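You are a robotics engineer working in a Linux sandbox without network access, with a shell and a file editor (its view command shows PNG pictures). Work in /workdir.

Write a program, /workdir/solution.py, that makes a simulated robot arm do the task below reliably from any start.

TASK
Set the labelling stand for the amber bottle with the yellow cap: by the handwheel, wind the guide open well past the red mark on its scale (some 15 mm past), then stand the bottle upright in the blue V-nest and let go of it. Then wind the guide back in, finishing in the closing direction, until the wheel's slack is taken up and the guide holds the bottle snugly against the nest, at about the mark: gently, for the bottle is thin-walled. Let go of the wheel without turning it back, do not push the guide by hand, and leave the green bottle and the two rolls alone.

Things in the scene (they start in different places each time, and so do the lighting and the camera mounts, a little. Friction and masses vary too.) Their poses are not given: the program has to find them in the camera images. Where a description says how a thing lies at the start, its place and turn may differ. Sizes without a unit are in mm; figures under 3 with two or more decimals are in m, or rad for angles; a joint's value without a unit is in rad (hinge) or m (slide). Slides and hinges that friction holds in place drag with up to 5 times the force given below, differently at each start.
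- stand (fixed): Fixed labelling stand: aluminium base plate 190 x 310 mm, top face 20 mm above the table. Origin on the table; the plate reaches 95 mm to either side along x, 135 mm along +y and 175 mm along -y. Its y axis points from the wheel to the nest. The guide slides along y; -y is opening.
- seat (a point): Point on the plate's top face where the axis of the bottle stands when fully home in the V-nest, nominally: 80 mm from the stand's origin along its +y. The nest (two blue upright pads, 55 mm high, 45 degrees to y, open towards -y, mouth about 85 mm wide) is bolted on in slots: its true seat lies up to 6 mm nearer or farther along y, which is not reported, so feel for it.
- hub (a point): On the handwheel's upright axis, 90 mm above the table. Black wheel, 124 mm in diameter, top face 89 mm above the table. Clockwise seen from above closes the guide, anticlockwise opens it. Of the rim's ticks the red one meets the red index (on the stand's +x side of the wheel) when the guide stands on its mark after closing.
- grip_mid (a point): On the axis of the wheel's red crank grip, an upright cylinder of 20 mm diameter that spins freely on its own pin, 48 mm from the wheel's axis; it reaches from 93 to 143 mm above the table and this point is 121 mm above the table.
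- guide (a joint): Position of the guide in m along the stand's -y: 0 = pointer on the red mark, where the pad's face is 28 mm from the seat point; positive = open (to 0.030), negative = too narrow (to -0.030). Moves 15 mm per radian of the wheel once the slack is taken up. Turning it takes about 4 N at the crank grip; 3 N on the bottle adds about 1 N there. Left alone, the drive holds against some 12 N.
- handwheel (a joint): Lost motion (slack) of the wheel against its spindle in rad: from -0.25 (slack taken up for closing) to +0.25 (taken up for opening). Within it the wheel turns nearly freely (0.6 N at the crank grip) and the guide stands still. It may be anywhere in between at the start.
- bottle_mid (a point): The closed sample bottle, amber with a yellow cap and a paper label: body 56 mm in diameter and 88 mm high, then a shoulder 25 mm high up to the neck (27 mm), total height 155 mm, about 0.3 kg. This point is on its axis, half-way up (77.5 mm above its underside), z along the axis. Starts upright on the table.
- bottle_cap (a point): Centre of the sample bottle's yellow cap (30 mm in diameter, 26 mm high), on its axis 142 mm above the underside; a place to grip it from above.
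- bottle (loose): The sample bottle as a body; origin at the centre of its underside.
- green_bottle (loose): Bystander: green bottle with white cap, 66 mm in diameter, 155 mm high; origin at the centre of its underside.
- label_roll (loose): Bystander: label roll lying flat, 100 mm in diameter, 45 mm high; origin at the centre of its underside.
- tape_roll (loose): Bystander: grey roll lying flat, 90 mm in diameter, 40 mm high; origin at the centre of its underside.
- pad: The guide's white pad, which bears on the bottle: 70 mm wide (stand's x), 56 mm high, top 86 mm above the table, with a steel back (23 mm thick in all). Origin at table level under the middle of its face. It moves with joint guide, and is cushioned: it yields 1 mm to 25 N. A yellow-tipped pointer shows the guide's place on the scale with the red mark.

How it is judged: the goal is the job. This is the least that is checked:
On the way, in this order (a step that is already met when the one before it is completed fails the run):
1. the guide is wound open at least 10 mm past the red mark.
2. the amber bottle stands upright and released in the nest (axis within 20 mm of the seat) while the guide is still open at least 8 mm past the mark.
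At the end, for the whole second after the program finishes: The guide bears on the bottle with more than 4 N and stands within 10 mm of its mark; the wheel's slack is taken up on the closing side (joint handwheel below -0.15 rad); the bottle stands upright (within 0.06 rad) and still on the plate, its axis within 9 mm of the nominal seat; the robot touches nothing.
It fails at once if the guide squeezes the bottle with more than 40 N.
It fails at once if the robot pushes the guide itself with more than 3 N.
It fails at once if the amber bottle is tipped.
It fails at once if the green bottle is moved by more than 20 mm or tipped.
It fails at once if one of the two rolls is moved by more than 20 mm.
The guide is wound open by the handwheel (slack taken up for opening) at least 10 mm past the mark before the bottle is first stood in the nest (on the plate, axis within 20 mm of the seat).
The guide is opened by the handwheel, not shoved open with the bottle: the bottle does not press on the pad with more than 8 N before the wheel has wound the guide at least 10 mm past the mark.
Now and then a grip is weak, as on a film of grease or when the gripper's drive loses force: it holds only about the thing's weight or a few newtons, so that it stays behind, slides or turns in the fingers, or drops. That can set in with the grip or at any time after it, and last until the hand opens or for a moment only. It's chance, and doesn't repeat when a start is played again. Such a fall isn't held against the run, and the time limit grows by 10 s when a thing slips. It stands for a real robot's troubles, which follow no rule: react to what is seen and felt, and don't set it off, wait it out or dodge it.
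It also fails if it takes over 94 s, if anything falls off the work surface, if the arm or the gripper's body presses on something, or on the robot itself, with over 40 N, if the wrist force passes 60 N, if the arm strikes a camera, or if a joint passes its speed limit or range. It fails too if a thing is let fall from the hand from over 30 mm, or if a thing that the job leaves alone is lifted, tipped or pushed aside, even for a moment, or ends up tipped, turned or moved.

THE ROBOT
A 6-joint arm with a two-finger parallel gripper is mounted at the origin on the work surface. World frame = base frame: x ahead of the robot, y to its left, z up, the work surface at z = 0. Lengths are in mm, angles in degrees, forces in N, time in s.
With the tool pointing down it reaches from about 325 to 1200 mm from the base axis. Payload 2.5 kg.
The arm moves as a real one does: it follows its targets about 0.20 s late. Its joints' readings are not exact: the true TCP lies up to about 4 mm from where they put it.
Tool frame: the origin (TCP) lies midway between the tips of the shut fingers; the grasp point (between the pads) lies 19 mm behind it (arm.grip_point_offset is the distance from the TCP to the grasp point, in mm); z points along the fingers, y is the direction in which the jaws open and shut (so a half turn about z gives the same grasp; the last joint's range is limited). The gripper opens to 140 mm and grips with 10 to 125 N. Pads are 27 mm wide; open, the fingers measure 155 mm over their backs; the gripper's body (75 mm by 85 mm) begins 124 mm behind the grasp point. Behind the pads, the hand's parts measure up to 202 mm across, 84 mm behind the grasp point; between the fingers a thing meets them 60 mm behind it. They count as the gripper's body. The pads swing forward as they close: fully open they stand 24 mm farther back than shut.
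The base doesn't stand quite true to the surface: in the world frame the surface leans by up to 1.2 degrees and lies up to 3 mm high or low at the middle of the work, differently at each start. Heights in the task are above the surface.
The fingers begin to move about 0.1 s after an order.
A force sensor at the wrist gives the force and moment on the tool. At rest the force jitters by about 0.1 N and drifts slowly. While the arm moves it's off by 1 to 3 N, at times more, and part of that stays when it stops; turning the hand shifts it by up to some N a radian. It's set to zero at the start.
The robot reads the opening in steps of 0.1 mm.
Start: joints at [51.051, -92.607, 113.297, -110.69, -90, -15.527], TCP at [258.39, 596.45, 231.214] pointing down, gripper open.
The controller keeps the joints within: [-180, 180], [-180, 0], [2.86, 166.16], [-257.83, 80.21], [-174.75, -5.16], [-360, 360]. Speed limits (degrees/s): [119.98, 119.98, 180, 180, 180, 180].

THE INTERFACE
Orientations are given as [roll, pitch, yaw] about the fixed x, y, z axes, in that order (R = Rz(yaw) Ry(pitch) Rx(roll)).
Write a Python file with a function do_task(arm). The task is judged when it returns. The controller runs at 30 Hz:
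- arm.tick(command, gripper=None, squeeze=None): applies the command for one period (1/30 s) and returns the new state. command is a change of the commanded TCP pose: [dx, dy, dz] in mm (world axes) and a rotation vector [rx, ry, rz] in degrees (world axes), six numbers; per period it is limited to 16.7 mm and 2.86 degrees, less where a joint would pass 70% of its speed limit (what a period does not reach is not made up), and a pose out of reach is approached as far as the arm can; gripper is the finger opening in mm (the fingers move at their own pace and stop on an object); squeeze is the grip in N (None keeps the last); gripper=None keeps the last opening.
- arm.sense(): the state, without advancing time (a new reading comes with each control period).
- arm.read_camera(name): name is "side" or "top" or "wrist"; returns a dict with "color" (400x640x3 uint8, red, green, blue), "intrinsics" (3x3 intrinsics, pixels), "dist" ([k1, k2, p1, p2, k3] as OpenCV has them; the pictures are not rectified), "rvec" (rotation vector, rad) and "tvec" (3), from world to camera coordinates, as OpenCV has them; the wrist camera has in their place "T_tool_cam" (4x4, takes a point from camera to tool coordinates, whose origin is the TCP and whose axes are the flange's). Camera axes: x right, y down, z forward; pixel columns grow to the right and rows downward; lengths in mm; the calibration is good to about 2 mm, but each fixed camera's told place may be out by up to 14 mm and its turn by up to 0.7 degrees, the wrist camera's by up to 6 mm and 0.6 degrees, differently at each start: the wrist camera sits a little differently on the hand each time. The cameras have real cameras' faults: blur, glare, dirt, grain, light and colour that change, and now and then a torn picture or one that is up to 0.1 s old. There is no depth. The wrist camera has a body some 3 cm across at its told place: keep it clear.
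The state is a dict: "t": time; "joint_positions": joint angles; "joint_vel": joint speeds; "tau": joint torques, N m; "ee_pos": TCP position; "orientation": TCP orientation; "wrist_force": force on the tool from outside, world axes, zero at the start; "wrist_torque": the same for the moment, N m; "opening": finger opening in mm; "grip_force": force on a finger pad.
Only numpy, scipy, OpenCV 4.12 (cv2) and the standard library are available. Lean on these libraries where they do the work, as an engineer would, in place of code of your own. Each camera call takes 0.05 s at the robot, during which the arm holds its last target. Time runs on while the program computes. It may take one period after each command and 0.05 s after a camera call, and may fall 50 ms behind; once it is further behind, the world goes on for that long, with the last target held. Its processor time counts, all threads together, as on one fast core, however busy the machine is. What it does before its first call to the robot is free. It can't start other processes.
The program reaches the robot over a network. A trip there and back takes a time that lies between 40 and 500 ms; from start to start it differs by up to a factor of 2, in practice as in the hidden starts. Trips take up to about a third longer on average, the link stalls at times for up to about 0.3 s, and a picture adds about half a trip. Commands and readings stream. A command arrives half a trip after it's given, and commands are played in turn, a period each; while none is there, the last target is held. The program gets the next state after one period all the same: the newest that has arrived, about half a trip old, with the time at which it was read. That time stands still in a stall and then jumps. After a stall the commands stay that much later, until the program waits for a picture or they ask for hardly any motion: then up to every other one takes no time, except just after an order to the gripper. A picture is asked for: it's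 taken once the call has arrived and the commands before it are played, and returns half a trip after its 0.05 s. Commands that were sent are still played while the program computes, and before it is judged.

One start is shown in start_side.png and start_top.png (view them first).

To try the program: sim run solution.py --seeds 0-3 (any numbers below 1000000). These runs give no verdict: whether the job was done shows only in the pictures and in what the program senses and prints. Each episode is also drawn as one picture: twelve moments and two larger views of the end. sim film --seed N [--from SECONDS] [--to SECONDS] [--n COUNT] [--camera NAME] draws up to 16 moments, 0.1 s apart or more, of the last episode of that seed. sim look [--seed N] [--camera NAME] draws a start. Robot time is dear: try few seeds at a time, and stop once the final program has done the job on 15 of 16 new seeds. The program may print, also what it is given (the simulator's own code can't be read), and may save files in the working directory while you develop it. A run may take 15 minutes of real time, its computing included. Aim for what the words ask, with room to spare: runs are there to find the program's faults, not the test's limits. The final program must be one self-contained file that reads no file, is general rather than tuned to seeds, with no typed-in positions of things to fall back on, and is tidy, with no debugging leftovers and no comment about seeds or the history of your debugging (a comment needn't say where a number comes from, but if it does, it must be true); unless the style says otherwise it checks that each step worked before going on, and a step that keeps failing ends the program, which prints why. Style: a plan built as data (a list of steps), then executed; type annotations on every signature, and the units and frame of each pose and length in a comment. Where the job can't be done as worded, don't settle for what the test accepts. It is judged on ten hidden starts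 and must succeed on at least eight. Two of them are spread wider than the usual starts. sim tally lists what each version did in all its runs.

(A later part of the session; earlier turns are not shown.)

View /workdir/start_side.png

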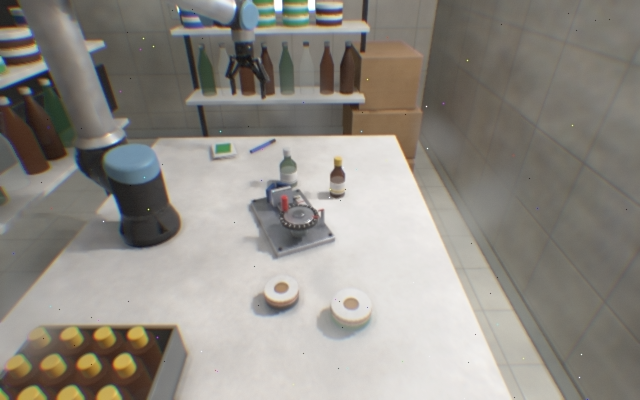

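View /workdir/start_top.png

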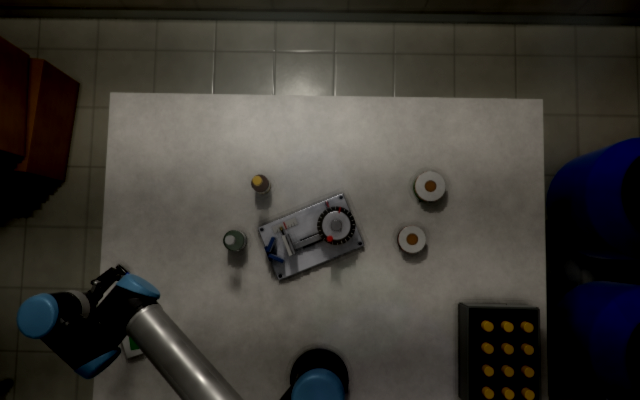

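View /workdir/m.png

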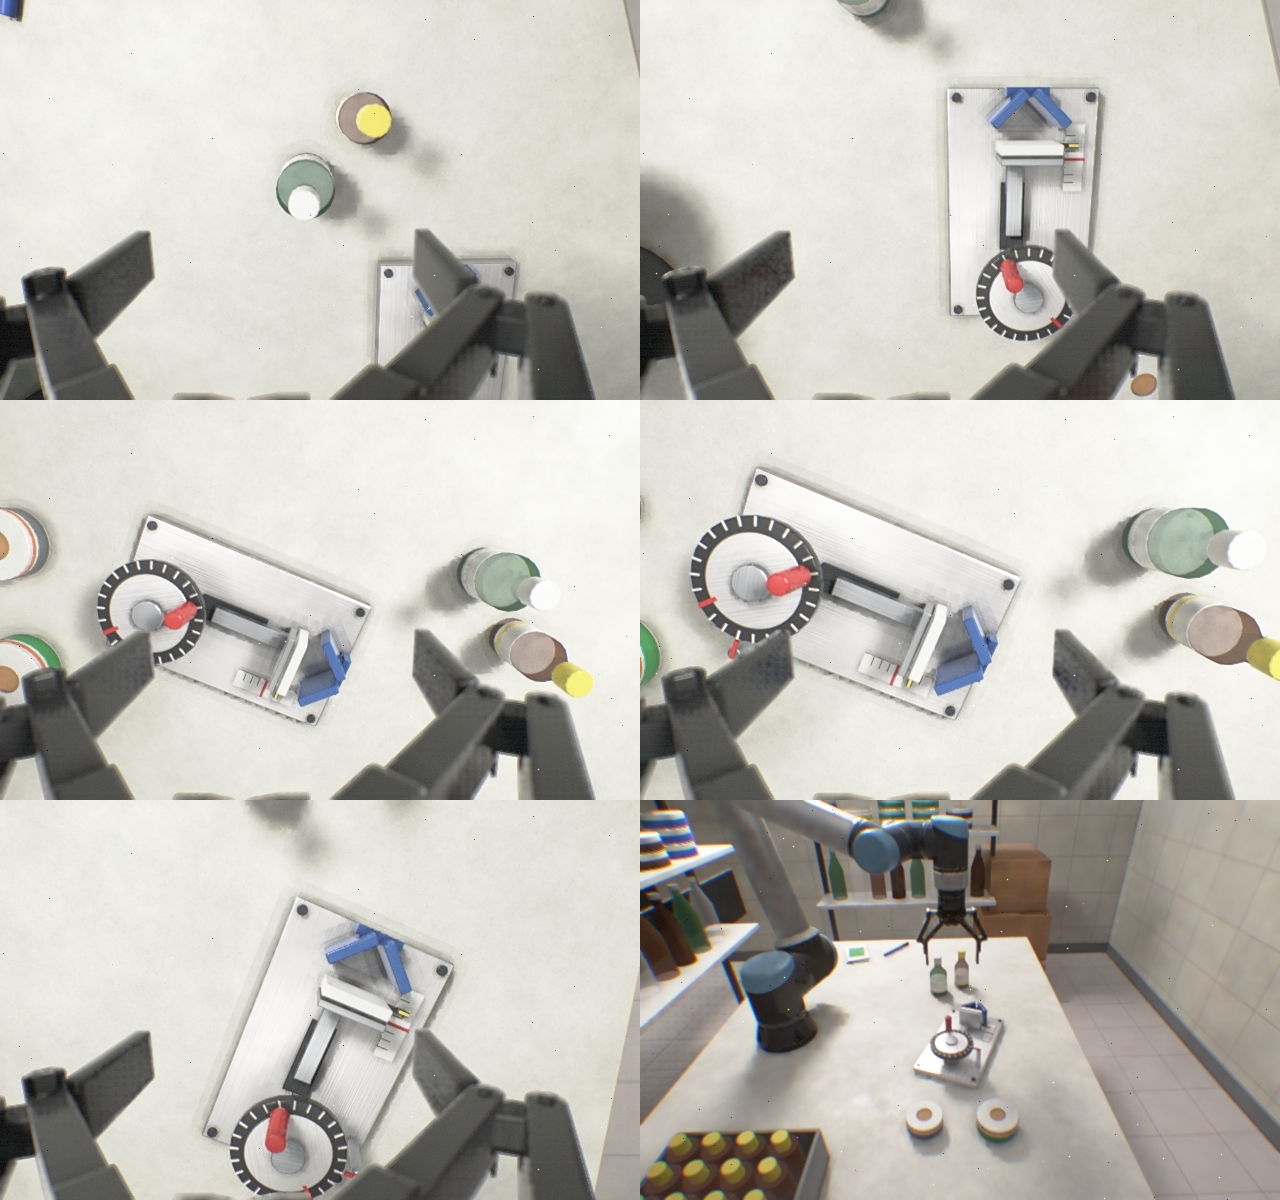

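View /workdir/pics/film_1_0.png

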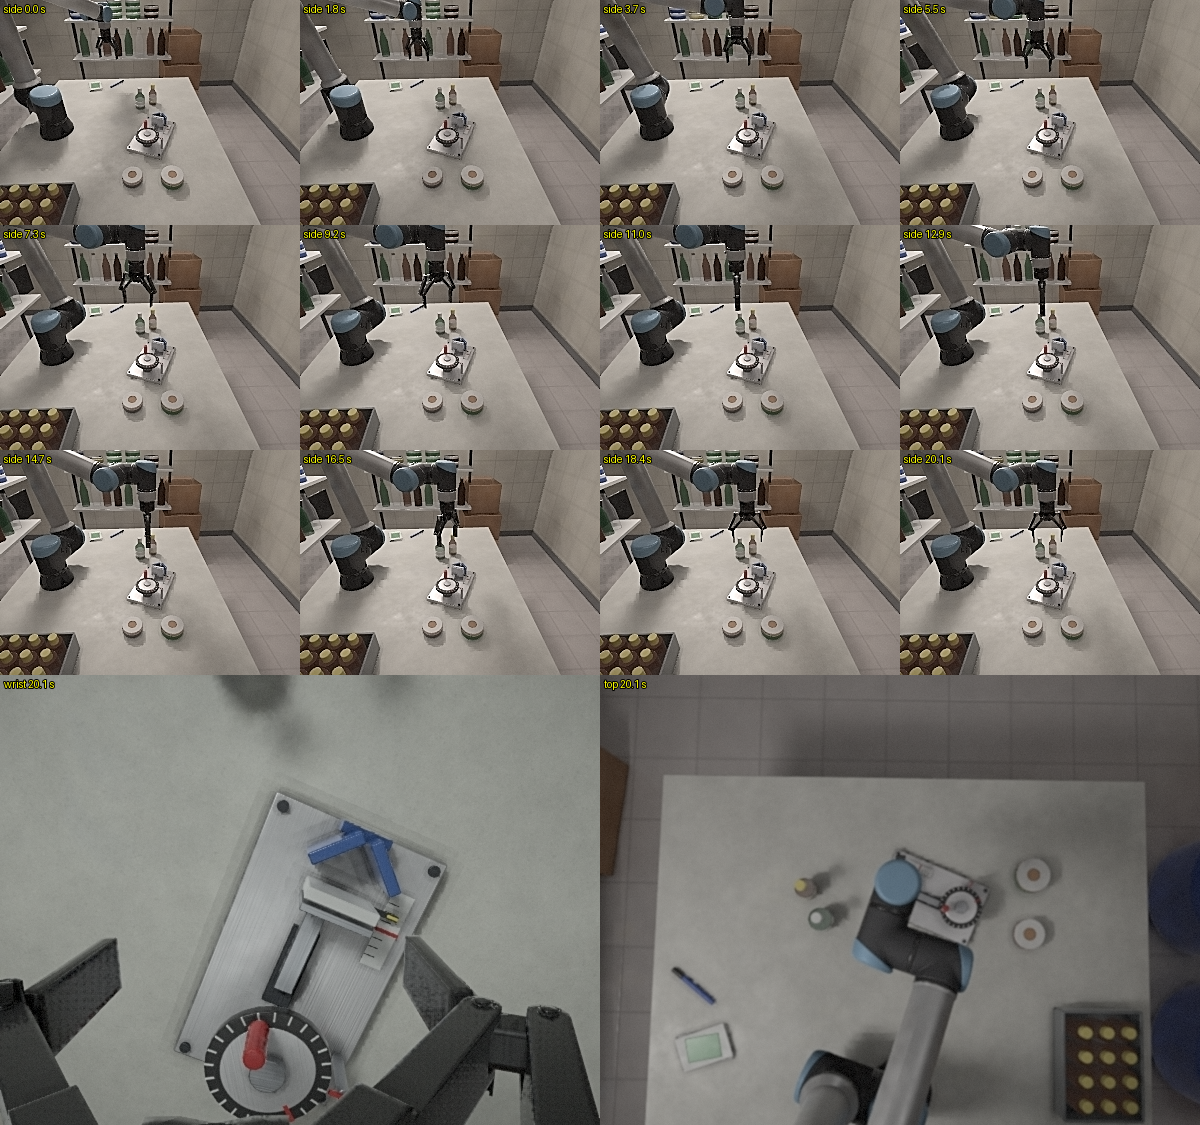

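```bash
cd /workdir; cat > geo.py <<'E'
import cv2,numpy as np,pickle
from scipy.spatial.transform import Rotation as Ro
from scipy.optimize import least_squares
np.set_printoptions(precision=2,suppress=True)
L=[(c,s) for n,c,s in pickle.load(open('d/ex1.pkl','rb')) if n=='wrist'][2:]
def Tm(R,p):
    T=np.eye(4);T[:3,:3]=R;T[:3,3]=p;return T
def cam(c,s,d=np.zeros(6)):
    return Tm(Ro.from_euler('xyz',s['orientation'],degrees=True).as_matrix(),s['ee_pos'])@c['T_tool_cam']@Tm(Ro.from_rotvec(d[3:],degrees=True).as_matrix(),d[:3])
def proj(c,T,P):
    Ti=np.linalg.inv(T);return cv2.projectPoints(np.array(P,float).reshape(-1,3),cv2.Rodrigues(Ti[:3,:3])[0],Ti[:3,3].copy(),c['intrinsics'],c['dist'])[0].reshape(-1,2)
# screws: (-x,+y),(+x,+y),(-x,-y)
obs=[[(317,97),(451,97),(318,310)],[(360,212),(310,319),(152,125)],[(369,184),(310,310),(121,80)],[(302,110),(442,170),(212,332)]]
def cen(im,p):
    g=cv2.cvtColor(im,cv2.COLOR_RGB2GRAY).astype(float);x,y=p
    for _ in range(2):
        w=g[y-8:y+9,x-8:x+9];t=(w.min()+np.median(w))/2-15;m=(w<t)&(np.hypot(*np.mgrid[-8:9,-8:9])<7.5);yy,xx=np.nonzero(m);q=(x-8+xx.mean(),y-8+yy.mean());x,y=int(round(q[0])),int(round(q[1]))
    return q
obs=[[cen(c['color'],p) for p in o] for (c,s),o in zip(L,obs)]
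def res(v):
    P=v[6:].reshape(3,3);return np.r_[np.concatenate([(proj(c,cam(c,s,v[:6]),P)-o).ravel()/.3 for (c,s),o in zip(L,obs)]),v[:3]/3,v[3:6]/.3]
r=least_squares(res,np.r_[np.zeros(6),[550,150,20,700,100,20,450,-100,20]]);print(r.x,r.fun*.3)
P=r.x[6:].reshape(3,3);print(np.linalg.norm(P[0]-P[1]),np.linalg.norm(P[0]-P[2]))
ex=P[1]-P[0];ey=P[0]-P[2];ey/=np.linalg.norm(ey);ez=np.cross(ex,ey);ez/=np.linalg.norm(ez);ex=np.cross(ey,ez)
S=Tm(np.c_[ex,ey,ez],(P[1]+P[2])/2+20*ey-22*ez);print(S)
def ortho(i,z,x0,x1,y0,y1,k):
    c,s=L[i];X,Y=np.meshgrid(np.arange(x0,x1,1/k),np.arange(y1,y0,-1/k));Q=np.c_[X.ravel(),Y.ravel(),np.full(X.size,z)]@S[:3,:3].T+S[:3,3]
    uv=proj(c,cam(c,s,r.x[:6]),Q).reshape(*X.shape,2).astype('f4');im=cv2.remap(c['color'][...,::-1].copy(),uv,None,cv2.INTER_CUBIC)
    for x in range(x0,x1,20):cv2.putText(im,str(x),(int((x-x0)*k),12),0,.35,(0,100,0));cv2.line(im,(int((x-x0)*k),0),(int((x-x0)*k),20),(0,160,0))
    for y in range(y0,y1,20):cv2.putText(im,str(y),(0,int((y1-y)*k)),0,.35,(0,100,0));cv2.line(im,(0,int((y1-y)*k)),(25,int((y1-y)*k)),(0,160,0))
    return im
def tri(o):
    f=lambda P:np.concatenate([(proj(L[i][0],cam(*L[i],r.x[:6]),S[:3,:3]@P+S[:3,3])-p).ravel() for i,p in o.items()])
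    q=least_squares(f,[0,0,50.]);return q.x,q.fun
if __name__=='__main__':
  cv2.imwrite('m.png',np.vstack([np.hstack([ortho(i,z,-100,100,-200,140,2) for i in range(4)]) for z in (22,89)]))
  cv2.imwrite('m2.png',np.vstack([np.hstack([ortho(i,z,-60,100,0,140,3) for i in range(4)]) for z in (22,40,75)]))
E
python3 geo.py
```

View /workdir/m.png

View /workdir/m2.png

```text
[  -1.18   -4.11   -0.9     0.1     0.27    0.06  554.38   76.28   27.59
  707.16   11.03   27.33  441.58 -187.62   24.12] [-0.06 -0.05  0.14 -0.11  0.09  0.15 -0.01  0.01  0.07  0.09  0.    0.05
 -0.   -0.01 -0.11 -0.06  0.06 -0.06  0.03  0.05 -0.17 -0.01 -0.02 -0.08
 -0.12 -0.41 -0.09  0.1   0.27  0.06]
166.13663260426503 287.01777739567655
[[  0.92   0.39  -0.   582.3 ]
 [ -0.39   0.92  -0.01 -69.64]
 [ -0.     0.01   1.     3.97]
 [  0.     0.     0.     1.  ]]
```

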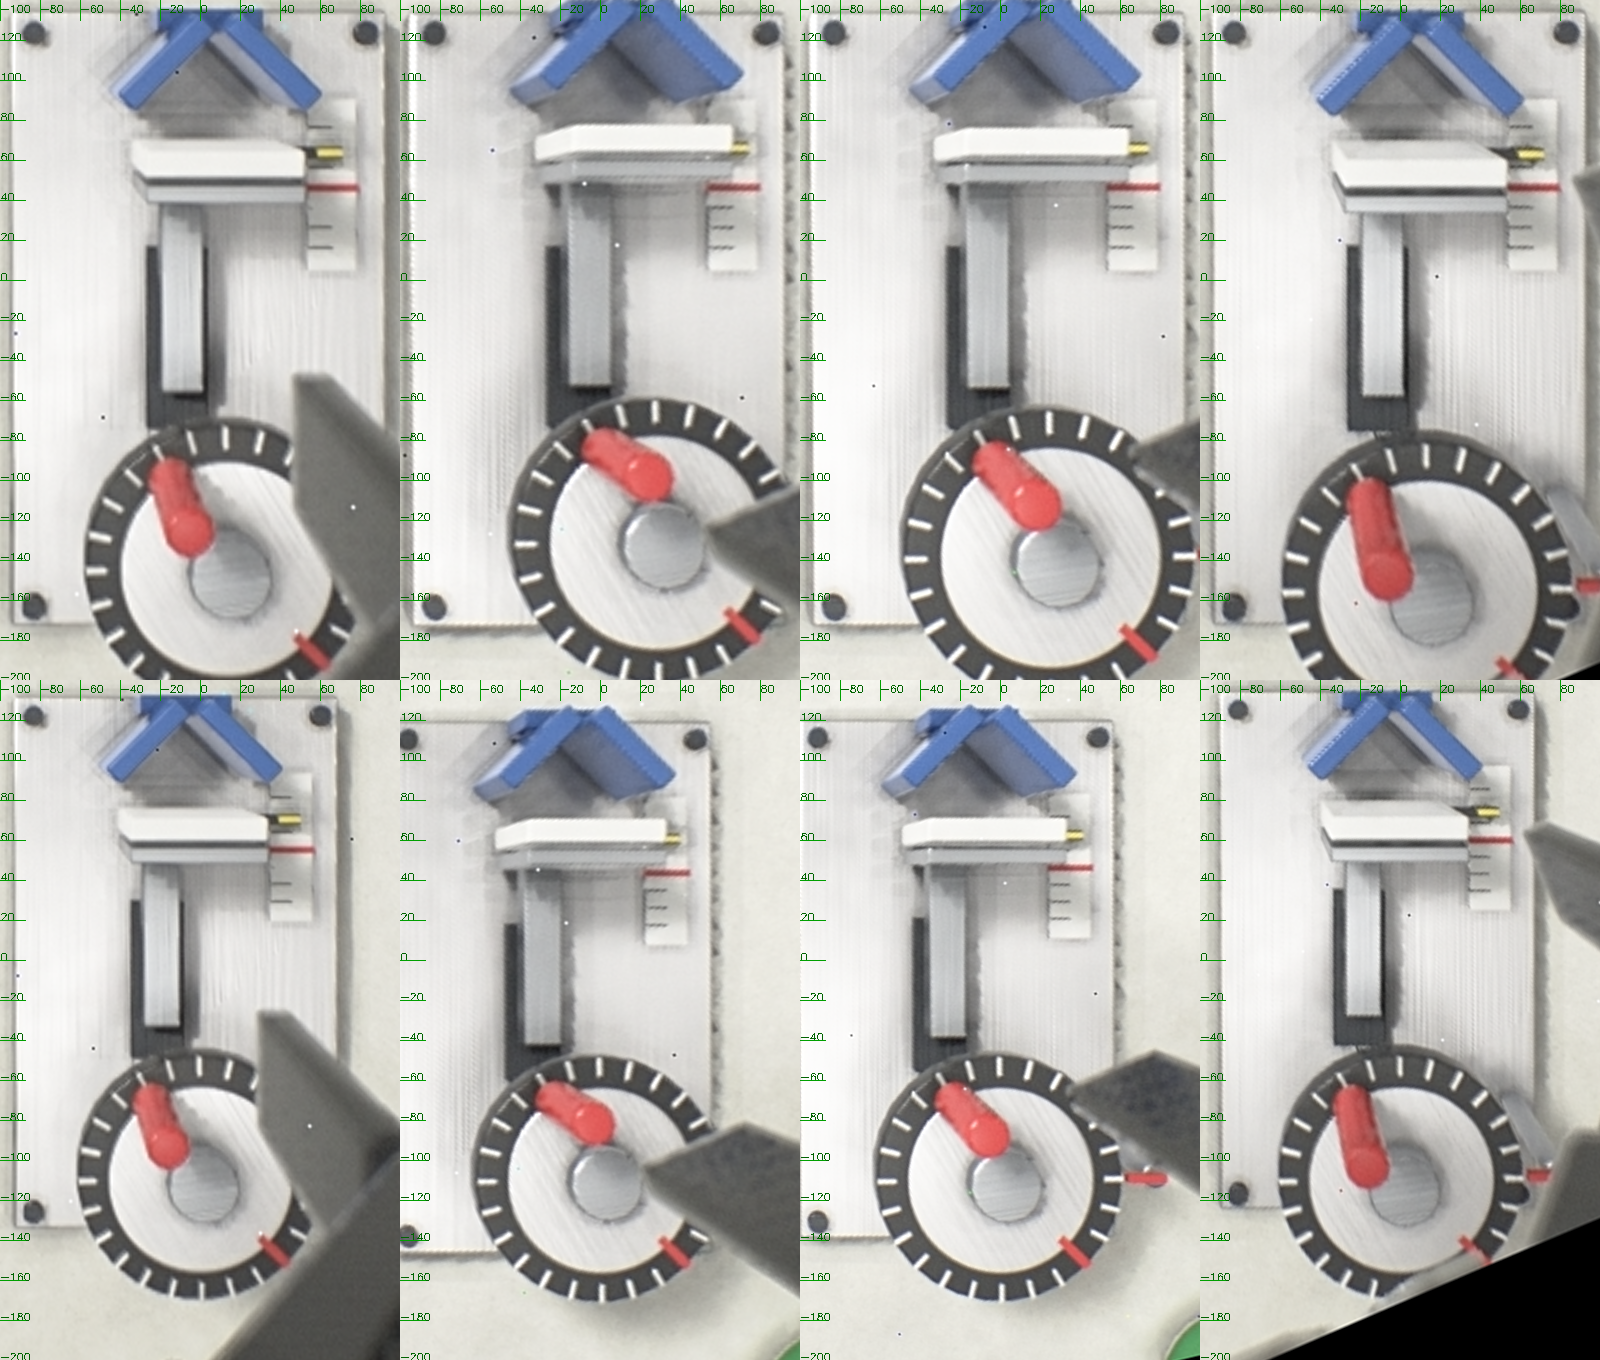

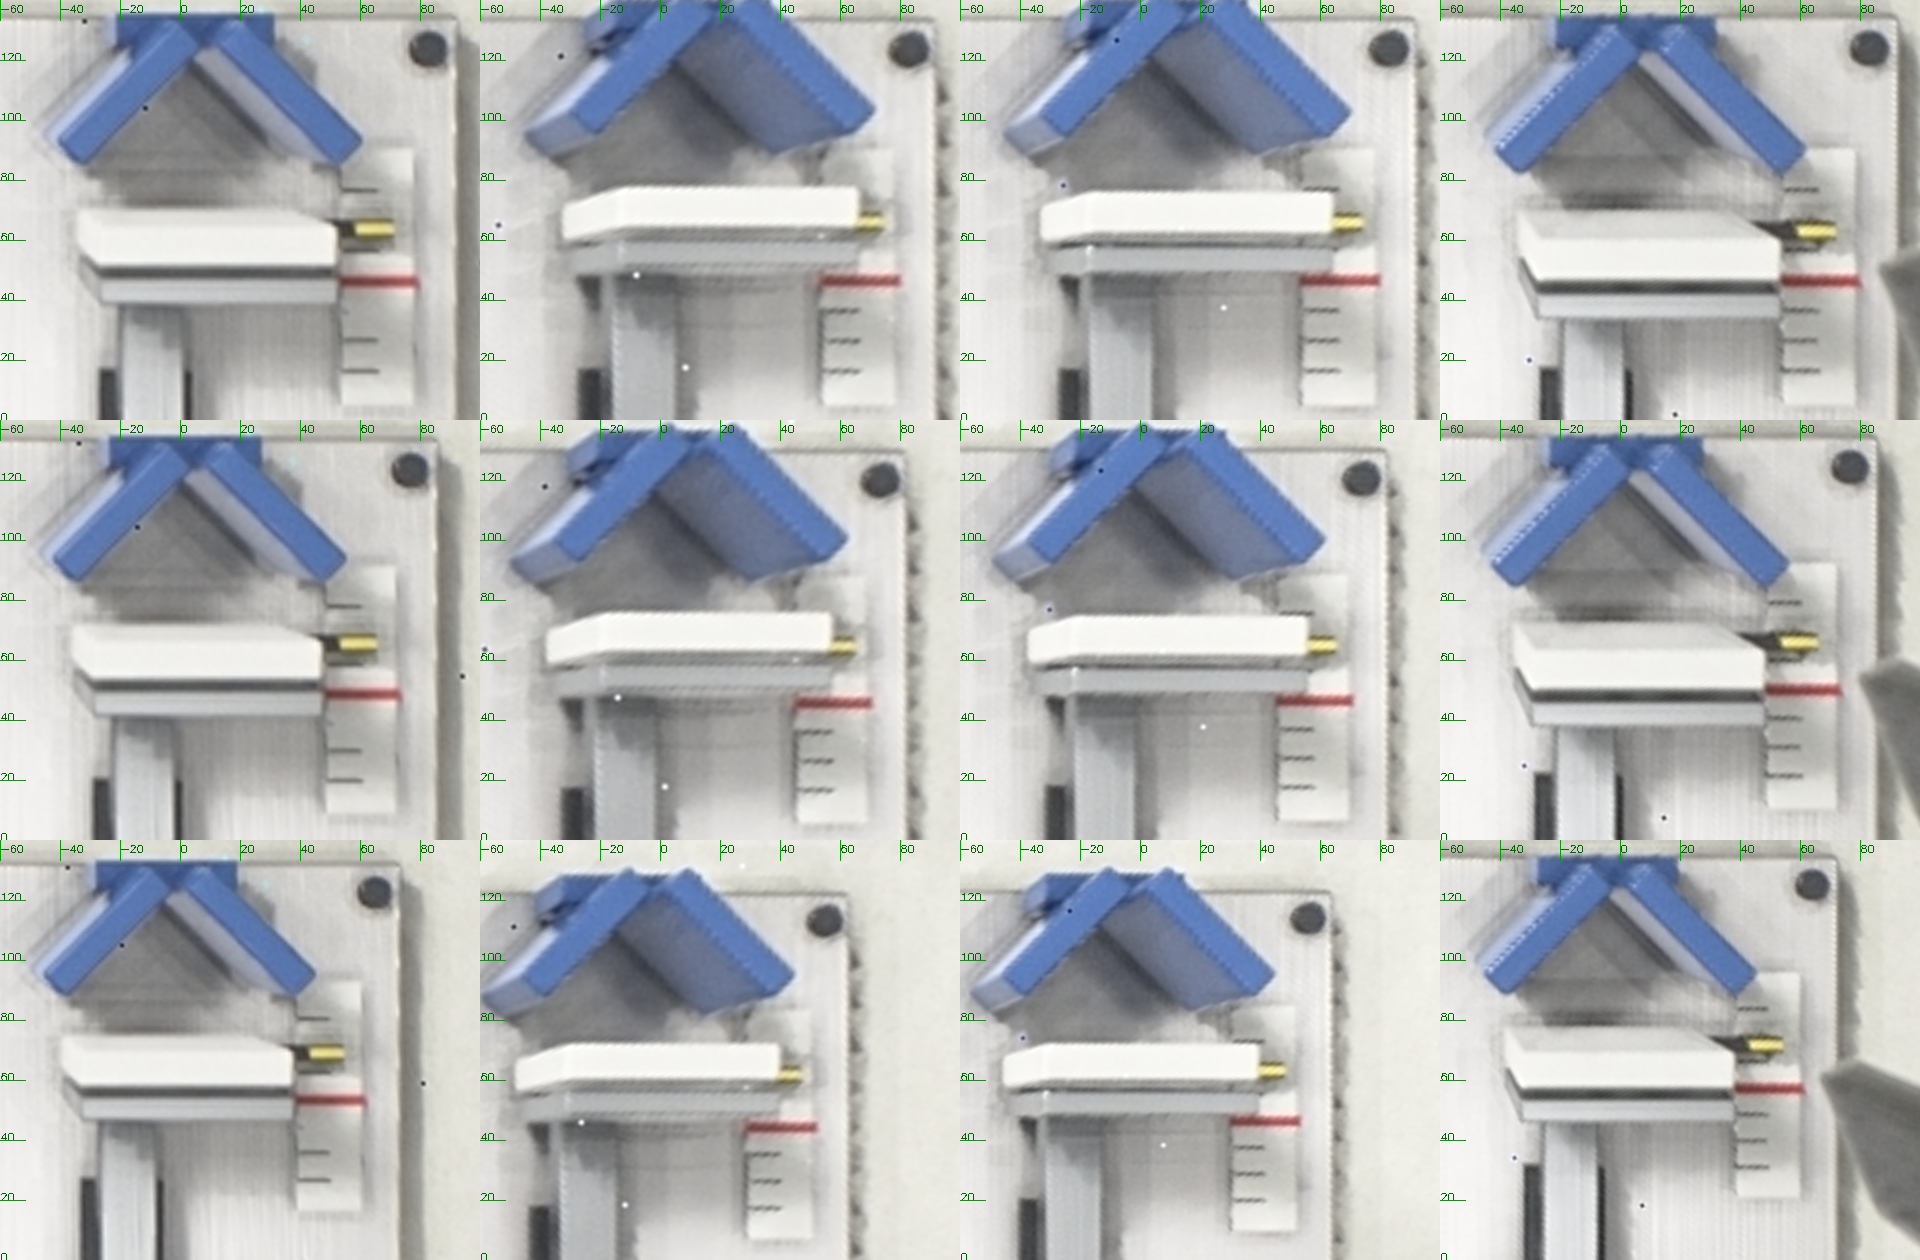

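```bash
cd /workdir; cat > solution.py <<'E'
"""Set the labelling stand: wind the guide open, seat the amber bottle, wind the guide snug.

Units are mm, rad, N and s throughout, unless a name or comment says otherwise.
Frames:
  world  the robot's base frame
  stand  origin on the table under the stand, y from the wheel to the nest, z off the table
  tool   origin at the TCP, z along the fingers, y along the jaws' travel
A "frame" is a 4x4 matrix that takes local coordinates to the world.
A "pose" of the hand is [x, y, z, lean_x, lean_y, yaw] in the world: the TCP's position, and a
downward hand whose x axis is turned to yaw, then leant by the rotation vector (lean_x, lean_y, 0).
A "heading" is the direction of the tool's x axis in the stand frame, anticlockwise from its +x.
"""
from __future__ import annotations

import math
from dataclasses import dataclass, field
from typing import Any, Callable, Sequence

import cv2
import numpy as np
from scipy.optimize import least_squares
from scipy.spatial.transform import Rotation

Array = np.ndarray
Path = Callable[[float], Array]  # share of the way, 0 to 1 -> pose

# The stand: mm in the stand frame.
PLATE_Z = 20.0
SCREWS = np.array([[x, y, 22.0] for x in (-83.0, 83.0) for y in (-163.0, 123.0)])
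SCREW_RADIUS = 6.0
HUB = np.array([0.0, -110.0, 89.0])  # centre of the wheel's top face
RIM_RADII = (46.0, 62.0)  # the wheel's black rim, inner and outer
CRANK_RADIUS = 48.0
CRANK_DIAMETER = 20.0
CRANK_MID_Z = 118.0
SEAT_Y = 80.0  # nominal
SEAT_TOLERANCE = 6.0
NEST_CENTRE = np.array([0.0, 110.0, 65.0])  # rough middle of the blue parts
MARK_Y = 46.0
POINTER_X = 64.0
POINTER_Z = 35.0
LEAD = 15.0  # mm of guide per rad of wheel
SLACK = 0.5  # rad of lost motion, end to end

# The bottle: mm above its underside, or across.
CAP_Z = 142.0
CAP_DIAMETER = 30.0

# The job: lengths in mm, heights in the stand frame.
GUIDE_OPEN = 16.5  # aim, past the mark
GUIDE_OPEN_RANGE = (14.0, 22.0)
TRAVEL_Z = 230.0  # TCP height clear of everything, and for taking pictures
CRANK_TCP_Z = 107.0
CRANK_PLAY = 2.0  # left on either side of the crank grip, so that it rolls freely on the pads
CARRY_Z = 175.0  # of the bottle's underside

PERIOD = 1.0 / 30.0  # s
MAX_SPEED = 380.0  # mm/s
MAX_TURN = 1.4  # rad/s

# Colours: (hue from, hue to) in degrees and least saturation, after white balance.
RED = (-20.0, 14.0, 0.40)
YELLOW = (38.0, 75.0, 0.30)
BLUE = (200.0, 250.0, 0.35)


class StepFailed(Exception):
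    """A step did not have the effect it should have."""


def require(condition: bool, reason: str) -> None:
    if not condition:
        raise StepFailed(reason)


# ---------------------------------------------------------------- geometry

def make_frame(rotation: Rotation, origin: Sequence[float]) -> Array:
    """4x4 frame from a rotation and an origin (mm)."""
    frame = np.eye(4)
    frame[:3, :3] = rotation.as_matrix()
    frame[:3, 3] = origin
    return frame


def to_world(frame: Array, points: Sequence) -> Array:
    """Points (mm) from the frame to the world."""
    return np.asarray(points, float) @ frame[:3, :3].T + frame[:3, 3]


def to_local(frame: Array, points: Sequence) -> Array:
    """Points (mm) from the world to the frame."""
    return (np.asarray(points, float) - frame[:3, 3]) @ frame[:3, :3]


def lean_and_yaw(lean_x: float, lean_y: float, yaw: float) -> Rotation:
    return Rotation.from_rotvec([lean_x, lean_y, 0.0]) * Rotation.from_rotvec([0.0, 0.0, yaw])


def hand_rotation(pose: Array) -> Rotation:
    """Tool-to-world rotation of a pose."""
    return lean_and_yaw(*pose[3:]) * Rotation.from_rotvec([math.pi, 0.0, 0.0])


def nearest_angle(angle: float, near: float, period: float = math.tau) -> float:
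    """The angle (rad), shifted by whole periods to lie closest to `near`."""
    return near + math.remainder(angle - near, period)


def direction(angle: float) -> Array:
    """Level unit vector at an angle (rad) from +x."""
    return np.array([math.cos(angle), math.sin(angle), 0.0])


@dataclass(frozen=True)
class Stand:
    """Where the stand is: [x, y, z, lean_x, lean_y, yaw] in the world (mm, rad)."""
    place: Array

    @property
    def frame(self) -> Array:
        return make_frame(lean_and_yaw(*self.place[3:]), self.place[:3])

    def pose(self, tcp: Sequence[float], heading: float) -> Array:
        """World pose of a hand square to the table, its TCP given in the stand frame (mm)."""
        return np.r_[to_world(self.frame, tcp), self.place[3:5], self.place[5] + heading]


# ---------------------------------------------------------------- vision

@dataclass
class View:
    """A white-balanced picture and the camera that took it."""
    image: Array  # float RGB, the table about 1
    intrinsics: Array  # pixels
    dist: Array
    told_frame: Array  # the camera's frame as reported
    mount_error: Array  # [shift (mm), rotation vector (rad)] in the camera's own axes

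    @property
    def frame(self) -> Array:
        return self.told_frame @ make_frame(Rotation.from_rotvec(self.mount_error[3:]), self.mount_error[:3])

    def project(self, points: Array) -> Array:
        """Pixels of world points (mm)."""
        local = to_local(self.frame, points).reshape(-1, 3)
        return cv2.projectPoints(local, np.zeros(3), np.zeros(3), self.intrinsics, self.dist)[0].reshape(-1, 2)

    def plan_view(self, frame: Array, centre: Sequence[float], reach: float, scale: float) -> Patch:
        """The picture as it falls on the frame's level plane through `centre` (mm, in that frame),
        out to `reach` mm on each side, at `scale` mm a pixel."""
        half = round(reach / scale)
        corner = np.asarray(centre, float) - [half * scale, half * scale, 0.0]
        to_camera = np.linalg.inv(self.frame) @ frame
        pixel_to_ray = np.c_[to_camera[:3, :2] * scale, to_world(to_camera, corner)]
        maps = cv2.initUndistortRectifyMap(self.intrinsics, self.dist, np.linalg.inv(pixel_to_ray), np.eye(3),
                                           (2 * half + 1, 2 * half + 1), cv2.CV_32FC1)
        image = cv2.remap(self.image, *maps, cv2.INTER_LINEAR, borderValue=(1.0, 1.0, 1.0))
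        return Patch(image, corner, scale)


@dataclass(frozen=True)
class Blob:
    centre: Array  # mm, in the frame of its patch
    area: float  # mm^2


@dataclass(frozen=True)
class Patch:
    """A picture laid on a level plane: columns run along x, rows along y."""
    image: Array
    corner: Array  # mm, position of pixel (0, 0)
    scale: float  # mm a pixel

    def point(self, column: float, row: float) -> Array:
        return self.corner + [column * self.scale, row * self.scale, 0.0]

    def blobs(self, colour: tuple[float, float, float], least_width: float = 0.0) -> list[Blob]:
        """Regions of a colour, without their parts narrower than `least_width` (mm), largest first."""
        hue, saturation, value = cv2.split(cv2.cvtColor(self.image, cv2.COLOR_RGB2HSV))
        low, high, least_saturation = colour
        mask = ((hue - low) % 360.0 <= high - low) & (saturation > least_saturation) & (value > 0.12)
        size = int(least_width / self.scale) | 1
        mask = cv2.morphologyEx(mask.astype(np.uint8), cv2.MORPH_CLOSE, np.ones((3, 3), np.uint8))
        mask = cv2.morphologyEx(mask, cv2.MORPH_OPEN, cv2.getStructuringElement(cv2.MORPH_ELLIPSE, (size, size)))
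        _, _, stats, centres = cv2.connectedComponentsWithStats(mask)
        found = [Blob(self.point(*centre), area * self.scale ** 2)
                 for centre, area in zip(centres[1:], stats[1:, cv2.CC_STAT_AREA])]
        return sorted(found, key=lambda blob: -blob.area)

    def dark_ring(self, inner: float, outer: float, margin: float) -> tuple[Array, float]:
        """Centre (mm) and correlation of the best dark ring (a disc if `inner` is 0); radii in mm."""
        half = round((outer + margin) / self.scale)
        radius = np.hypot(*np.mgrid[-half:half + 1, -half:half + 1]) * self.scale
        template = cv2.GaussianBlur(((radius < inner) | (radius > outer)).astype(np.float32), (0, 0), 1.0)
        score = cv2.matchTemplate(self.image.max(axis=2), template, cv2.TM_CCOEFF_NORMED)
        _, best, _, (column, row) = cv2.minMaxLoc(score[1:-1, 1:-1])
        around = score[row:row + 3, column:column + 3]
        shift = [np.clip((a - c) / min(2.0 * (a - 2.0 * b + c), -1e-6), -1.0, 1.0)
                 for a, b, c in (around[1], around[:, 1])]
        return self.point(column + 1 + half + shift[0], row + 1 + half + shift[1]), best


def white_balance(picture: Array) -> Array:
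    """Float picture, cleaned of specks and scaled so that the grey table is about 1 in each channel."""
    image = cv2.medianBlur(np.ascontiguousarray(picture), 3).astype(np.float32)
    sample = image[::6, ::6].reshape(-1, 3)
    brightness = sample.sum(axis=1)
    low, high = np.percentile(brightness, [65, 90])
    table = np.median(sample[(brightness >= low) & (brightness <= high)], axis=0)
    return image / np.maximum(table, 1.0)


def find_stand(view: View, frame: Array, reach: float, scale: float) -> Stand:
    """Rough place of the stand from its wheel and blue nest, within `reach` mm of the frame's origin."""
    hub, score = view.plan_view(frame, [0.0, 0.0, HUB[2]], reach, scale).dark_ring(*RIM_RADII, margin=6.0)
    require(score > 0.35, "the handwheel is not in the picture")
    span = NEST_CENTRE[1] - HUB[1]
    around = view.plan_view(frame, [hub[0], hub[1], NEST_CENTRE[2]], span + 70.0, scale)
    nest = [blob for blob in around.blobs(BLUE)
            if blob.area > 60.0 and abs(np.linalg.norm((blob.centre - hub)[:2]) - span) < 35.0]
    require(bool(nest), "the blue nest is not in the picture")
    nest = [blob for blob in nest if np.linalg.norm(blob.centre - nest[0].centre) < 80.0]
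    middle = np.average([blob.centre for blob in nest], axis=0, weights=[blob.area for blob in nest])
    axis = to_world(frame, middle) - to_world(frame, hub)
    yaw = math.atan2(-axis[0], axis[1])
    origin = to_world(frame, hub) - lean_and_yaw(0.0, 0.0, yaw).apply(HUB)
    return Stand(np.r_[origin, 0.0, 0.0, yaw])


@dataclass(frozen=True)
class Sighting:
    """Known points of the stand (mm, stand frame) and the pixels at which a view shows them."""
    view: View
    points: Array
    pixels: Array


def sight_screws(view: View, stand: Stand, search: float) -> Sighting:
    """The plate's corner screws, each sought within `search` mm of where the stand puts it."""
    points, seen = [], []
    for screw in SCREWS:
        patch = view.plan_view(stand.frame, screw, search + 10.0, 0.5)
        centre, score = patch.dark_ring(0.0, SCREW_RADIUS, margin=3.0)
        if score > 0.7:
            points.append(screw)
            seen.append(centre)
    require(len(points) >= 3, "fewer than three of the plate's screws are visible")
    return Sighting(view, np.array(points), view.project(to_world(stand.frame, seen)))


def fit_stand(sightings: list[Sighting], guess: Stand) -> tuple[Stand, Array]:
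    """The stand's place and the wrist camera's mount error that best explain the sightings."""
    pixel_sigma = 0.3
    mount_sigma = np.r_[[3.0] * 3, [0.005] * 3]  # mm, rad
    table_sigma = np.array([3.5, 0.012, 0.012])  # its height (mm) and lean (rad)

    def misses(unknowns: Array) -> Array:
        frame = Stand(unknowns[:6]).frame
        for sighting in sightings:
            sighting.view.mount_error = unknowns[6:]
        return np.concatenate([s.view.project(to_world(frame, s.points)) - s.pixels for s in sightings]).ravel()

    def residuals(unknowns: Array) -> Array:
        return np.r_[misses(unknowns) / pixel_sigma, unknowns[6:] / mount_sigma, unknowns[2:5] / table_sigma]

    fit = least_squares(residuals, np.r_[guess.place, np.zeros(6)], x_scale=np.tile(mount_sigma, 2),
                        loss="soft_l1", f_scale=2.0, max_nfev=30).x
    error = float(np.sqrt(np.mean(misses(fit) ** 2)))
    print('fit', np.round(fit, 4).tolist(), error)
    require(error < 1.2, f"the pictures of the stand disagree by {error:.1f} pixels")
    return Stand(fit[:6]), fit[6:]


def wheel_polar(point: Array) -> tuple[float, float]:
    """Distance (mm) and angle (rad) about the wheel's axis of a point in the stand frame."""
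    x, y = (point - HUB)[:2]
    return math.hypot(x, y), math.atan2(y, x)


def read_crank(view: View, stand: Stand) -> float:
    """Angle (rad, stand frame) of the crank grip about the hub."""
    patch = view.plan_view(stand.frame, [HUB[0], HUB[1], CRANK_MID_Z], 85.0, 0.7)
    for blob in patch.blobs(RED, least_width=9.0):
        radius, angle = wheel_polar(blob.centre)
        if blob.area > 200.0 and abs(radius - CRANK_RADIUS) < 7.0:
            print('crank', radius, angle, blob.area)
            return angle
    raise StepFailed("the crank grip is not in the picture")


def read_guide(view: View, stand: Stand) -> float:
    """The guide's opening past the mark (mm), from its yellow pointer."""
    patch = view.plan_view(stand.frame, [POINTER_X, MARK_Y, POINTER_Z], 38.0, 0.5)
    for blob in patch.blobs(YELLOW):
        if 12.0 < blob.area < 160.0 and abs(blob.centre[0] - POINTER_X) < 7.0:
            print('pointer', blob)
            return MARK_Y - blob.centre[1]
    raise StepFailed("the guide's pointer is not in the picture")


def read_opening_slack(view: View, stand: Stand, guide: float) -> float:
    """Idle turn (rad) before the wheel starts to open the guide, from the rim's red tick.
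    If the tick cannot be seen, half the slack: the check of the pointer makes up the rest."""
    for blob in view.plan_view(stand.frame, HUB, 70.0, 0.5).blobs(RED):
        radius, angle = wheel_polar(blob.centre)
        taken_up = math.remainder(angle - guide / LEAD, math.tau)
        if 20.0 < blob.area < 160.0 and 50.0 < radius < 61.0 and -0.15 < taken_up < SLACK + 0.15:
            print('tick', radius, angle, taken_up, blob.area)
            return SLACK - taken_up
    return SLACK / 2.0


def find_caps(view: View, frame: Array, centre: Array, reach: float, scale: float) -> list[Array]:
    """Yellow caps of upright bottles within `reach` mm of `centre`, nearest first (mm, in the frame)."""
    patch = view.plan_view(frame, [centre[0], centre[1], CAP_Z], reach, scale)
    disc = math.pi * CAP_DIAMETER ** 2 / 4.0
    caps = [blob.centre for blob in patch.blobs(YELLOW, least_width=12.0) if 0.55 < blob.area / disc < 2.2]
    return sorted(caps, key=lambda cap: np.linalg.norm((cap - centre)[:2]))


# ---------------------------------------------------------------- motion

class Robot:
    """The arm, with its commanded pose kept track of."""

    def __init__(self, arm: Any) -> None:
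        self.arm = arm
        self.state: dict = arm.sense()
        self.pose = np.r_[self.state["ee_pos"], 0.0, 0.0, math.radians(self.state["orientation"][2])]
        self.mount_error = np.zeros(6)  # of the wrist camera, see View
        self.forces: list[Array] = [self.state["wrist_force"]]  # N, world axes, one a period

    @property
    def tool_frame(self) -> Array:
        """The tool's frame as the joints read."""
        return make_frame(Rotation.from_euler("xyz", self.state["orientation"], degrees=True), self.state["ee_pos"])

    def force(self, periods: int = 3) -> Array:
        """Wrist force (N, world axes), averaged over the last periods."""
        return np.mean(self.forces[-periods:], axis=0)

    def tick(self, pose: Array, opening: float | None = None, squeeze: float | None = None) -> None:
        """Command a pose for one period; opening in mm, squeeze in N."""
        turn = (hand_rotation(pose) * hand_rotation(self.pose).inv()).as_rotvec(degrees=True)
        self.state = self.arm.tick([*(pose[:3] - self.pose[:3]), *turn], gripper=opening, squeeze=squeeze)
        self.pose = np.array(pose)
        self.forces.append(self.state["wrist_force"])

    def hold(self, seconds: float) -> None:
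        for _ in range(round(seconds / PERIOD)):
            self.tick(self.pose)

    def settle(self) -> None:
        """Wait until the arm has caught up with its commands and stands still."""
        for count in range(45):
            self.tick(self.pose)
            arrived = np.linalg.norm(self.state["ee_pos"] - self.pose[:3]) < 0.3 or count > 20
            if arrived and count > 3 and np.abs(self.state["joint_vel"]).max() < 0.4:
                return

    def follow(self, path: Path, seconds: float, stop: Callable[[], bool] | None = None) -> bool:
        """Run along a path with a soft start and end. True if `stop` cut it short."""
        count = max(round(seconds / PERIOD), 2)
        for index in range(1, count + 1):
            self.tick(path(0.5 - 0.5 * math.cos(math.pi * index / count)))
            if stop is not None and stop():
                return True
        return False

    def move(self, goal: Array, speed: float = MAX_SPEED, stop: Callable[[], bool] | None = None) -> bool:
        """Move straight to a pose at a top speed (mm/s). True if `stop` cut it short."""
        start, change = self.pose, goal - self.pose
        distance = float(np.linalg.norm(change[:3]))
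        seconds = max(math.pi / 2.0 * max(distance / speed, np.linalg.norm(change[3:]) / MAX_TURN),
                      0.06 * math.sqrt(distance))
        return self.follow(lambda share: start + share * change, seconds, stop)

    def creep(self, path: Path, seconds: float, stop: Callable[[], bool]) -> bool:
        """Run evenly along a path until `stop` (then True), pausing while no new reading arrives."""
        share, last_time = 0.0, None
        while share < 1.0:
            if self.state["t"] != last_time:
                share = min(share + PERIOD / seconds, 1.0)
            last_time = self.state["t"]
            self.tick(path(share))
            if stop():
                return True
        return False

    def set_jaws(self, opening: float, squeeze: float | None = None) -> None:
        """Order an opening (mm) and a squeeze (N), and wait until the fingers have stopped."""
        self.tick(self.pose, opening, squeeze)
        readings = []
        for count in range(75):
            self.tick(self.pose)
            readings.append((self.state["t"], self.state["opening"]))
            if count > 11 and readings[-1][0] - readings[-4][0] > 0.06 and abs(readings[-1][1] - readings[-4][1]) < 0.25:
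                return

    def look(self, name: str) -> View:
        """Take a picture; for the wrist camera the arm must stand still."""
        shot = self.arm.read_camera(name)
        self.state = self.arm.sense()
        if name == "wrist":
            frame, error = self.tool_frame @ shot["T_tool_cam"], self.mount_error
        else:
            frame = np.linalg.inv(make_frame(Rotation.from_rotvec(np.ravel(shot["rvec"])), np.ravel(shot["tvec"])))
            error = np.zeros(6)
        return View(white_balance(shot["color"]), np.asarray(shot["intrinsics"], float),
                    np.asarray(shot["dist"], float), frame, error)


# ---------------------------------------------------------------- the job

@dataclass
class Job:
    """The robot and what it has found out so far. Positions are mm in the stand frame."""
    robot: Robot
    camera_offset: Array  # of the wrist camera, mm in the tool frame
    stand: Stand = field(init=False)
    overview: View = field(init=False)  # from the top camera
    crank: float = field(init=False)  # rad about the hub
    guide: float = field(init=False)  # mm past the mark
    opening_slack: float = field(init=False)  # rad of idle turn before the guide opens
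    cap: Array = field(init=False)
    seat_y: float = field(init=False)

    @property
    def heading(self) -> float:
        return self.robot.pose[5] - self.stand.place[5]

    @property
    def target(self) -> Array:
        """The commanded TCP."""
        return to_local(self.stand.frame, self.robot.pose[:3])

    @property
    def tcp(self) -> Array:
        """The TCP as the joints read."""
        return to_local(self.stand.frame, self.robot.state["ee_pos"])

    def force(self, periods: int = 3) -> Array:
        """Wrist force (N) in the stand's axes."""
        return self.robot.force(periods) @ self.stand.frame[:3, :3]

    def rise(self, height: float = TRAVEL_Z) -> None:
        """Take the TCP straight up to a height (mm), if it is lower."""
        if self.target[2] < height - 3.0:
            self.robot.move(self.stand.pose([*self.target[:2], height], self.heading))

    def look_down(self, spot: Sequence[float], heading: float) -> View:
        """Picture from the wrist camera held over a spot (x, y in mm)."""
        offset = hand_rotation(np.r_[np.zeros(5), heading]).apply(self.camera_offset)
        self.rise()
        self.robot.move(self.stand.pose([spot[0] - offset[0], spot[1] - offset[1], TRAVEL_Z], heading))
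        self.robot.settle()
        return self.robot.look("wrist")

    def crank_pose(self, angle: float, height: float = CRANK_TCP_Z) -> Array:
        """Pose over the crank circle at an angle (rad), tool x towards the hub, so the jaws lie along the circle."""
        x, y, _ = HUB + CRANK_RADIUS * direction(angle)
        return self.stand.pose([x, y, height], angle - math.pi)

    def crank_arc(self, start: float, end: float) -> Path:
        return lambda share: self.crank_pose(start + share * (end - start))


def locate_stand(job: Job) -> None:
    """Find the stand roughly in the top camera's picture."""
    job.overview = job.robot.look("top")
    ahead = make_frame(Rotation.identity(), [750.0, 0.0, 0.0])  # middle of the arm's reach, world
    job.stand = find_stand(job.overview, ahead, 600.0, 3.0)
    print('coarse', job.stand.place)


def survey_stand(job: Job) -> None:
    """Measure the stand from both sides, which also calibrates the wrist camera; read wheel and guide."""
    first = job.look_down([0.0, -20.0], math.pi)
    job.stand = find_stand(first, job.stand.frame, 260.0, 1.5)
    sightings = [sight_screws(first, job.stand, 18.0)]
    job.stand, job.robot.mount_error = fit_stand(sightings, job.stand)
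    over_scale = job.look_down([5.0, 40.0], 0.0)
    over_wheel = job.look_down([5.0, -80.0], 0.0)
    sightings += [sight_screws(view, job.stand, 18.0) for view in (over_scale, over_wheel)]
    job.stand, job.robot.mount_error = fit_stand(sightings, job.stand)
    job.crank = read_crank(over_wheel, job.stand)
    job.guide = read_guide(over_scale, job.stand)
    job.opening_slack = read_opening_slack(over_wheel, job.stand, job.guide)
    print(f"guide at {job.guide:+.1f} mm")


def take_crank(job: Job, turn: float) -> None:
    """Close the fingers about the crank grip, with the wrist set to have room for a turn (rad)."""
    robot = job.robot
    job.crank = nearest_angle(job.crank, math.pi - job.stand.place[5] - turn / 2.0)
    robot.tick(robot.pose, 55.0, 80.0)
    robot.move(job.crank_pose(job.crank, 190.0))
    robot.move(job.crank_pose(job.crank, 158.0))
    robot.settle()
    rest = job.force()
    blocked = robot.move(job.crank_pose(job.crank), 90.0, lambda: job.force(2)[2] - rest[2] > 10.0)
    require(not blocked, "the fingers met something on the way down to the crank")
    robot.set_jaws(CRANK_DIAMETER + 2.0 * CRANK_PLAY)


def wind(job: Job, start: float, end: float) -> None:
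    """Lead the crank from one angle to another (rad)."""
    rest = job.force()
    jammed = job.robot.follow(job.crank_arc(start, end), 0.5 + 1.3 * abs(end - start),
                              lambda: np.linalg.norm(job.force() - rest) > 35.0)
    require(not jammed, "the wheel is jammed")


def leave_crank(job: Job) -> None:
    job.robot.set_jaws(55.0)
    job.rise()


def open_guide(job: Job) -> None:
    """Wind anticlockwise until the guide should stand well past the mark."""
    turn = (GUIDE_OPEN - job.guide) / LEAD + job.opening_slack + CRANK_PLAY / CRANK_RADIUS
    take_crank(job, turn)
    wind(job, job.crank, job.crank + turn)
    job.robot.settle()
    leave_crank(job)


def check_guide_open(job: Job) -> None:
    view = job.look_down([5.0, -30.0], 0.0)
    job.guide = read_guide(view, job.stand)
    job.crank = read_crank(view, job.stand)
    job.opening_slack = read_opening_slack(view, job.stand, job.guide)
    print(f"guide at {job.guide:+.1f} mm")
    require(job.guide > GUIDE_OPEN_RANGE[0], "the guide is not open far enough")


def locate_bottle(job: Job) -> None:
    seat = np.array([0.0, SEAT_Y, 0.0])
    for rough in find_caps(job.overview, job.stand.frame, seat, 550.0, 3.0)[:3]:
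        view = job.look_down(rough, 0.0)
        caps = find_caps(view, job.stand.frame, rough, 70.0, 0.7)
        if caps:
            job.cap = caps[0]
            print('cap', rough, job.cap)
            return
    raise StepFailed("no upright bottle with a yellow cap was found")


def grip_bottle(job: Job) -> None:
    robot = job.robot
    grip_z = CAP_Z - robot.arm.grip_point_offset
    robot.tick(robot.pose, 60.0)
    robot.move(job.stand.pose([*job.cap[:2], 175.0], 0.0))
    robot.move(job.stand.pose([*job.cap[:2], grip_z], 0.0), 120.0)
    robot.settle()
    robot.set_jaws(0.0, 40.0)
    require(abs(robot.state["opening"] - CAP_DIAMETER) < 4.0, "the cap is not between the fingers")
    robot.move(job.stand.pose([*job.cap[:2], grip_z + 10.0], 0.0), 60.0)
    robot.settle()
    robot.look("wrist")


def carry_bottle(job: Job) -> None:
    robot = job.robot
    grip_z = CAP_Z - robot.arm.grip_point_offset
    y = SEAT_Y - (job.guide + SEAT_TOLERANCE) / 2.0
    robot.move(job.stand.pose([*job.cap[:2], grip_z + CARRY_Z], 0.0), 250.0)
    robot.move(job.stand.pose([0.0, y, grip_z + CARRY_Z], 0.0), 250.0)
    robot.move(job.stand.pose([0.0, y, grip_z + 100.0], 0.0), 250.0)
    robot.settle()
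    robot.look("wrist")
    require(abs(robot.state["opening"] - CAP_DIAMETER) < 4.0, "the cap is not between the fingers")
    rest = job.force()
    blocked = robot.move(job.stand.pose([0.0, y, grip_z + PLATE_Z + 6.0], 0.0), 80.0, lambda: job.force(2)[2] - rest[2] > 8.0)
    require(not blocked, "blocked")
    robot.settle()


def touch(job: Job, way: Array, speed: float, threshold: float) -> Array:
    """Creep along a vector (mm) until the force against it rises by a threshold (N); go back to where it did."""
    start, heading, rest = job.target, job.heading, job.force(5)
    length = float(np.linalg.norm(way))
    met = job.robot.creep(lambda share: job.stand.pose(start + share * way, heading), length / speed,
                          lambda: (rest - job.force(2)) @ way / length > threshold)
    require(met, "nothing was felt")
    contact = start + way * ((job.tcp - start) @ way) / length ** 2
    job.robot.tick(job.stand.pose(contact, heading))
    return contact


def seat_bottle(job: Job) -> None:
    robot = job.robot
    standing = touch(job, np.array([0.0, 0.0, -14.0]), 5.0, 4.0)
    robot.move(job.stand.pose(standing + [0.0, 0.0, 1.5], job.heading))
    robot.settle()
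    robot.hold(0.2)
    home = touch(job, np.array([0.0, SEAT_Y + SEAT_TOLERANCE + 4.0 - standing[1], 0.0]), 6.0, 3.0)
    print('standing', standing, 'home', home)
    job.seat_y = home[1] - 0.5
    robot.move(job.stand.pose([0.0, job.seat_y, standing[2] + 0.3], job.heading))
    robot.settle()
    robot.set_jaws(60.0)
    job.rise()
    view = job.look_down([0.0, 60.0], 0.0)
    print('placed', find_caps(view, job.stand.frame @ make_frame(Rotation.identity(), [0, 0, PLATE_Z]), home, 50.0, 0.7))


def close_guide(job: Job) -> None:
    robot = job.robot
    turn = -(job.guide - (SEAT_Y - job.seat_y)) / LEAD - (SLACK - job.opening_slack) - CRANK_PLAY / CRANK_RADIUS
    take_crank(job, turn)
    contact = job.crank + turn
    near, limit = contact + 5.0 / LEAD, contact - 4.0 / LEAD
    wind(job, job.crank, near)
    pushes: list[float] = []

    def snug() -> bool:
        pushes.append(float(job.force(2) @ direction(wheel_polar(job.tcp)[1] + math.pi / 2.0)))
        return len(pushes) > 45 and pushes[-1] - np.median(pushes[20:45]) > 3.0
    met = robot.creep(job.crank_arc(near, limit), (near - limit) * CRANK_RADIUS / 4.0, snug)
    print('contact', contact, wheel_polar(job.tcp), robot.state['t'])
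    robot.hold(1.0)
    require(met, "no contact")
    leave_crank(job)
    view = job.look_down([5.0, -10.0], 0.0)
    job.guide = read_guide(view, job.stand)
    print(job.guide, read_opening_slack(view, job.stand, job.guide), read_crank(view, job.stand))
    print('placed', find_caps(view, job.stand.frame @ make_frame(Rotation.identity(), [0, 0, PLATE_Z]), np.array([0, 80., 0]), 50.0, 0.7))


def do_task(arm: Any) -> None:
    job = Job(Robot(arm), arm.read_camera("wrist")["T_tool_cam"][:3, 3])
    for step in (locate_stand, survey_stand, open_guide, check_guide_open, locate_bottle, grip_bottle, carry_bottle, seat_bottle, close_guide):
        print(f"{job.robot.state['t']:.1f}", step.__name__)
        step(job)
E
cat > wrap.txt <<'E'

_inner = do_task
def do_task(arm):
    import pickle, time, traceback
    log={'ticks':[],'pics':[]}
    class W:
        grip_point_offset=arm.grip_point_offset
        def sense(s): return arm.sense()
        def tick(s,c,gripper=None,squeeze=None):
            st=arm.tick(c,gripper=gripper,squeeze=squeeze); log['ticks'].append((c,gripper,squeeze,st)); return st
        def read_camera(s,n):
            c=arm.read_camera(n); log['pics'].append((n,c,arm.sense())); return c
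    try: _inner(W())
    except Exception: print(traceback.format_exc())
    k=int(log['pics'][0][1]['color'].astype(int).sum())%100000
    print('log',k); pickle.dump(log,open(f'd/{k}.pkl','wb'))
E
cat > dev.sh <<'E'
cat solution.py wrap.txt > dev.py; sim run dev.py --seeds $1
E
cat > t1.py <<'E'
from solution import *
import pickle
L=pickle.load(open('d/ex1.pkl','rb'))
class A:
    def __init__(s,i): s.i=i
    def sense(s): return L[s.i][2]
    def read_camera(s,n): return L[s.i][1]
top=Robot(A(0)).look('top')
st=find_stand(top,make_frame(Rotation.identity(),[750,0,0]),600,3);print(st)
print(find_caps(top,st.frame,np.array([0,80,0.]),550,3))
v=Robot(A(9)).look('wrist'); st=find_stand(v,st.frame,260,1.5);print(st)
S=[sight_screws(Robot(A(i)).look('wrist'),st,18) for i in (5,7,9,11)]
st,e=fit_stand(S,st)
for s in S:
    g=read_guide(s.view,st);print(g,read_crank(s.view,st),read_opening_slack(s.view,st,g))
E
python3 t1.py
```

```text
Stand(place=array([ 5.90257995e+02, -7.19099945e+01,  0.00000000e+00,  0.00000000e+00,
        0.00000000e+00, -4.58673394e-01]))
[array([-150.83505155,  324.67010309,  142.        ])]
Stand(place=array([ 5.88115613e+02, -7.21008421e+01,  0.00000000e+00,  0.00000000e+00,
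        0.00000000e+00, -4.12792236e-01]))
fit [582.4893, -69.3772, 2.4524, 0.0076, -0.0015, -0.4033, -1.729, -3.9011, 1.0363, 0.003, 0.0059, 0.0004] 0.10722982492947347
pointer Blob(centre=array([60.5       , 64.01342282, 35.        ]), area=np.float64(37.25))
crank 46.01786068553859 2.1296625892497594 588.9799999999999
tick 51.645571136732336 -0.7749153953156053 0.42597945927052494 96.0
-18.013422818791952 2.1296625892497594 0.07402054072947506
Traceback (most recent call last):
  File "/workdir/t1.py", line 15, in <module>
    g=read_guide(s.view,st);print(g,read_crank(s.view,st),read_opening_slack(s.view,st,g))
  File "/workdir/solution.py", line 299, in read_guide
    raise StepFailed("the guide's pointer is not in the picture")
solution.StepFailed: the guide's pointer is not in the picture
```

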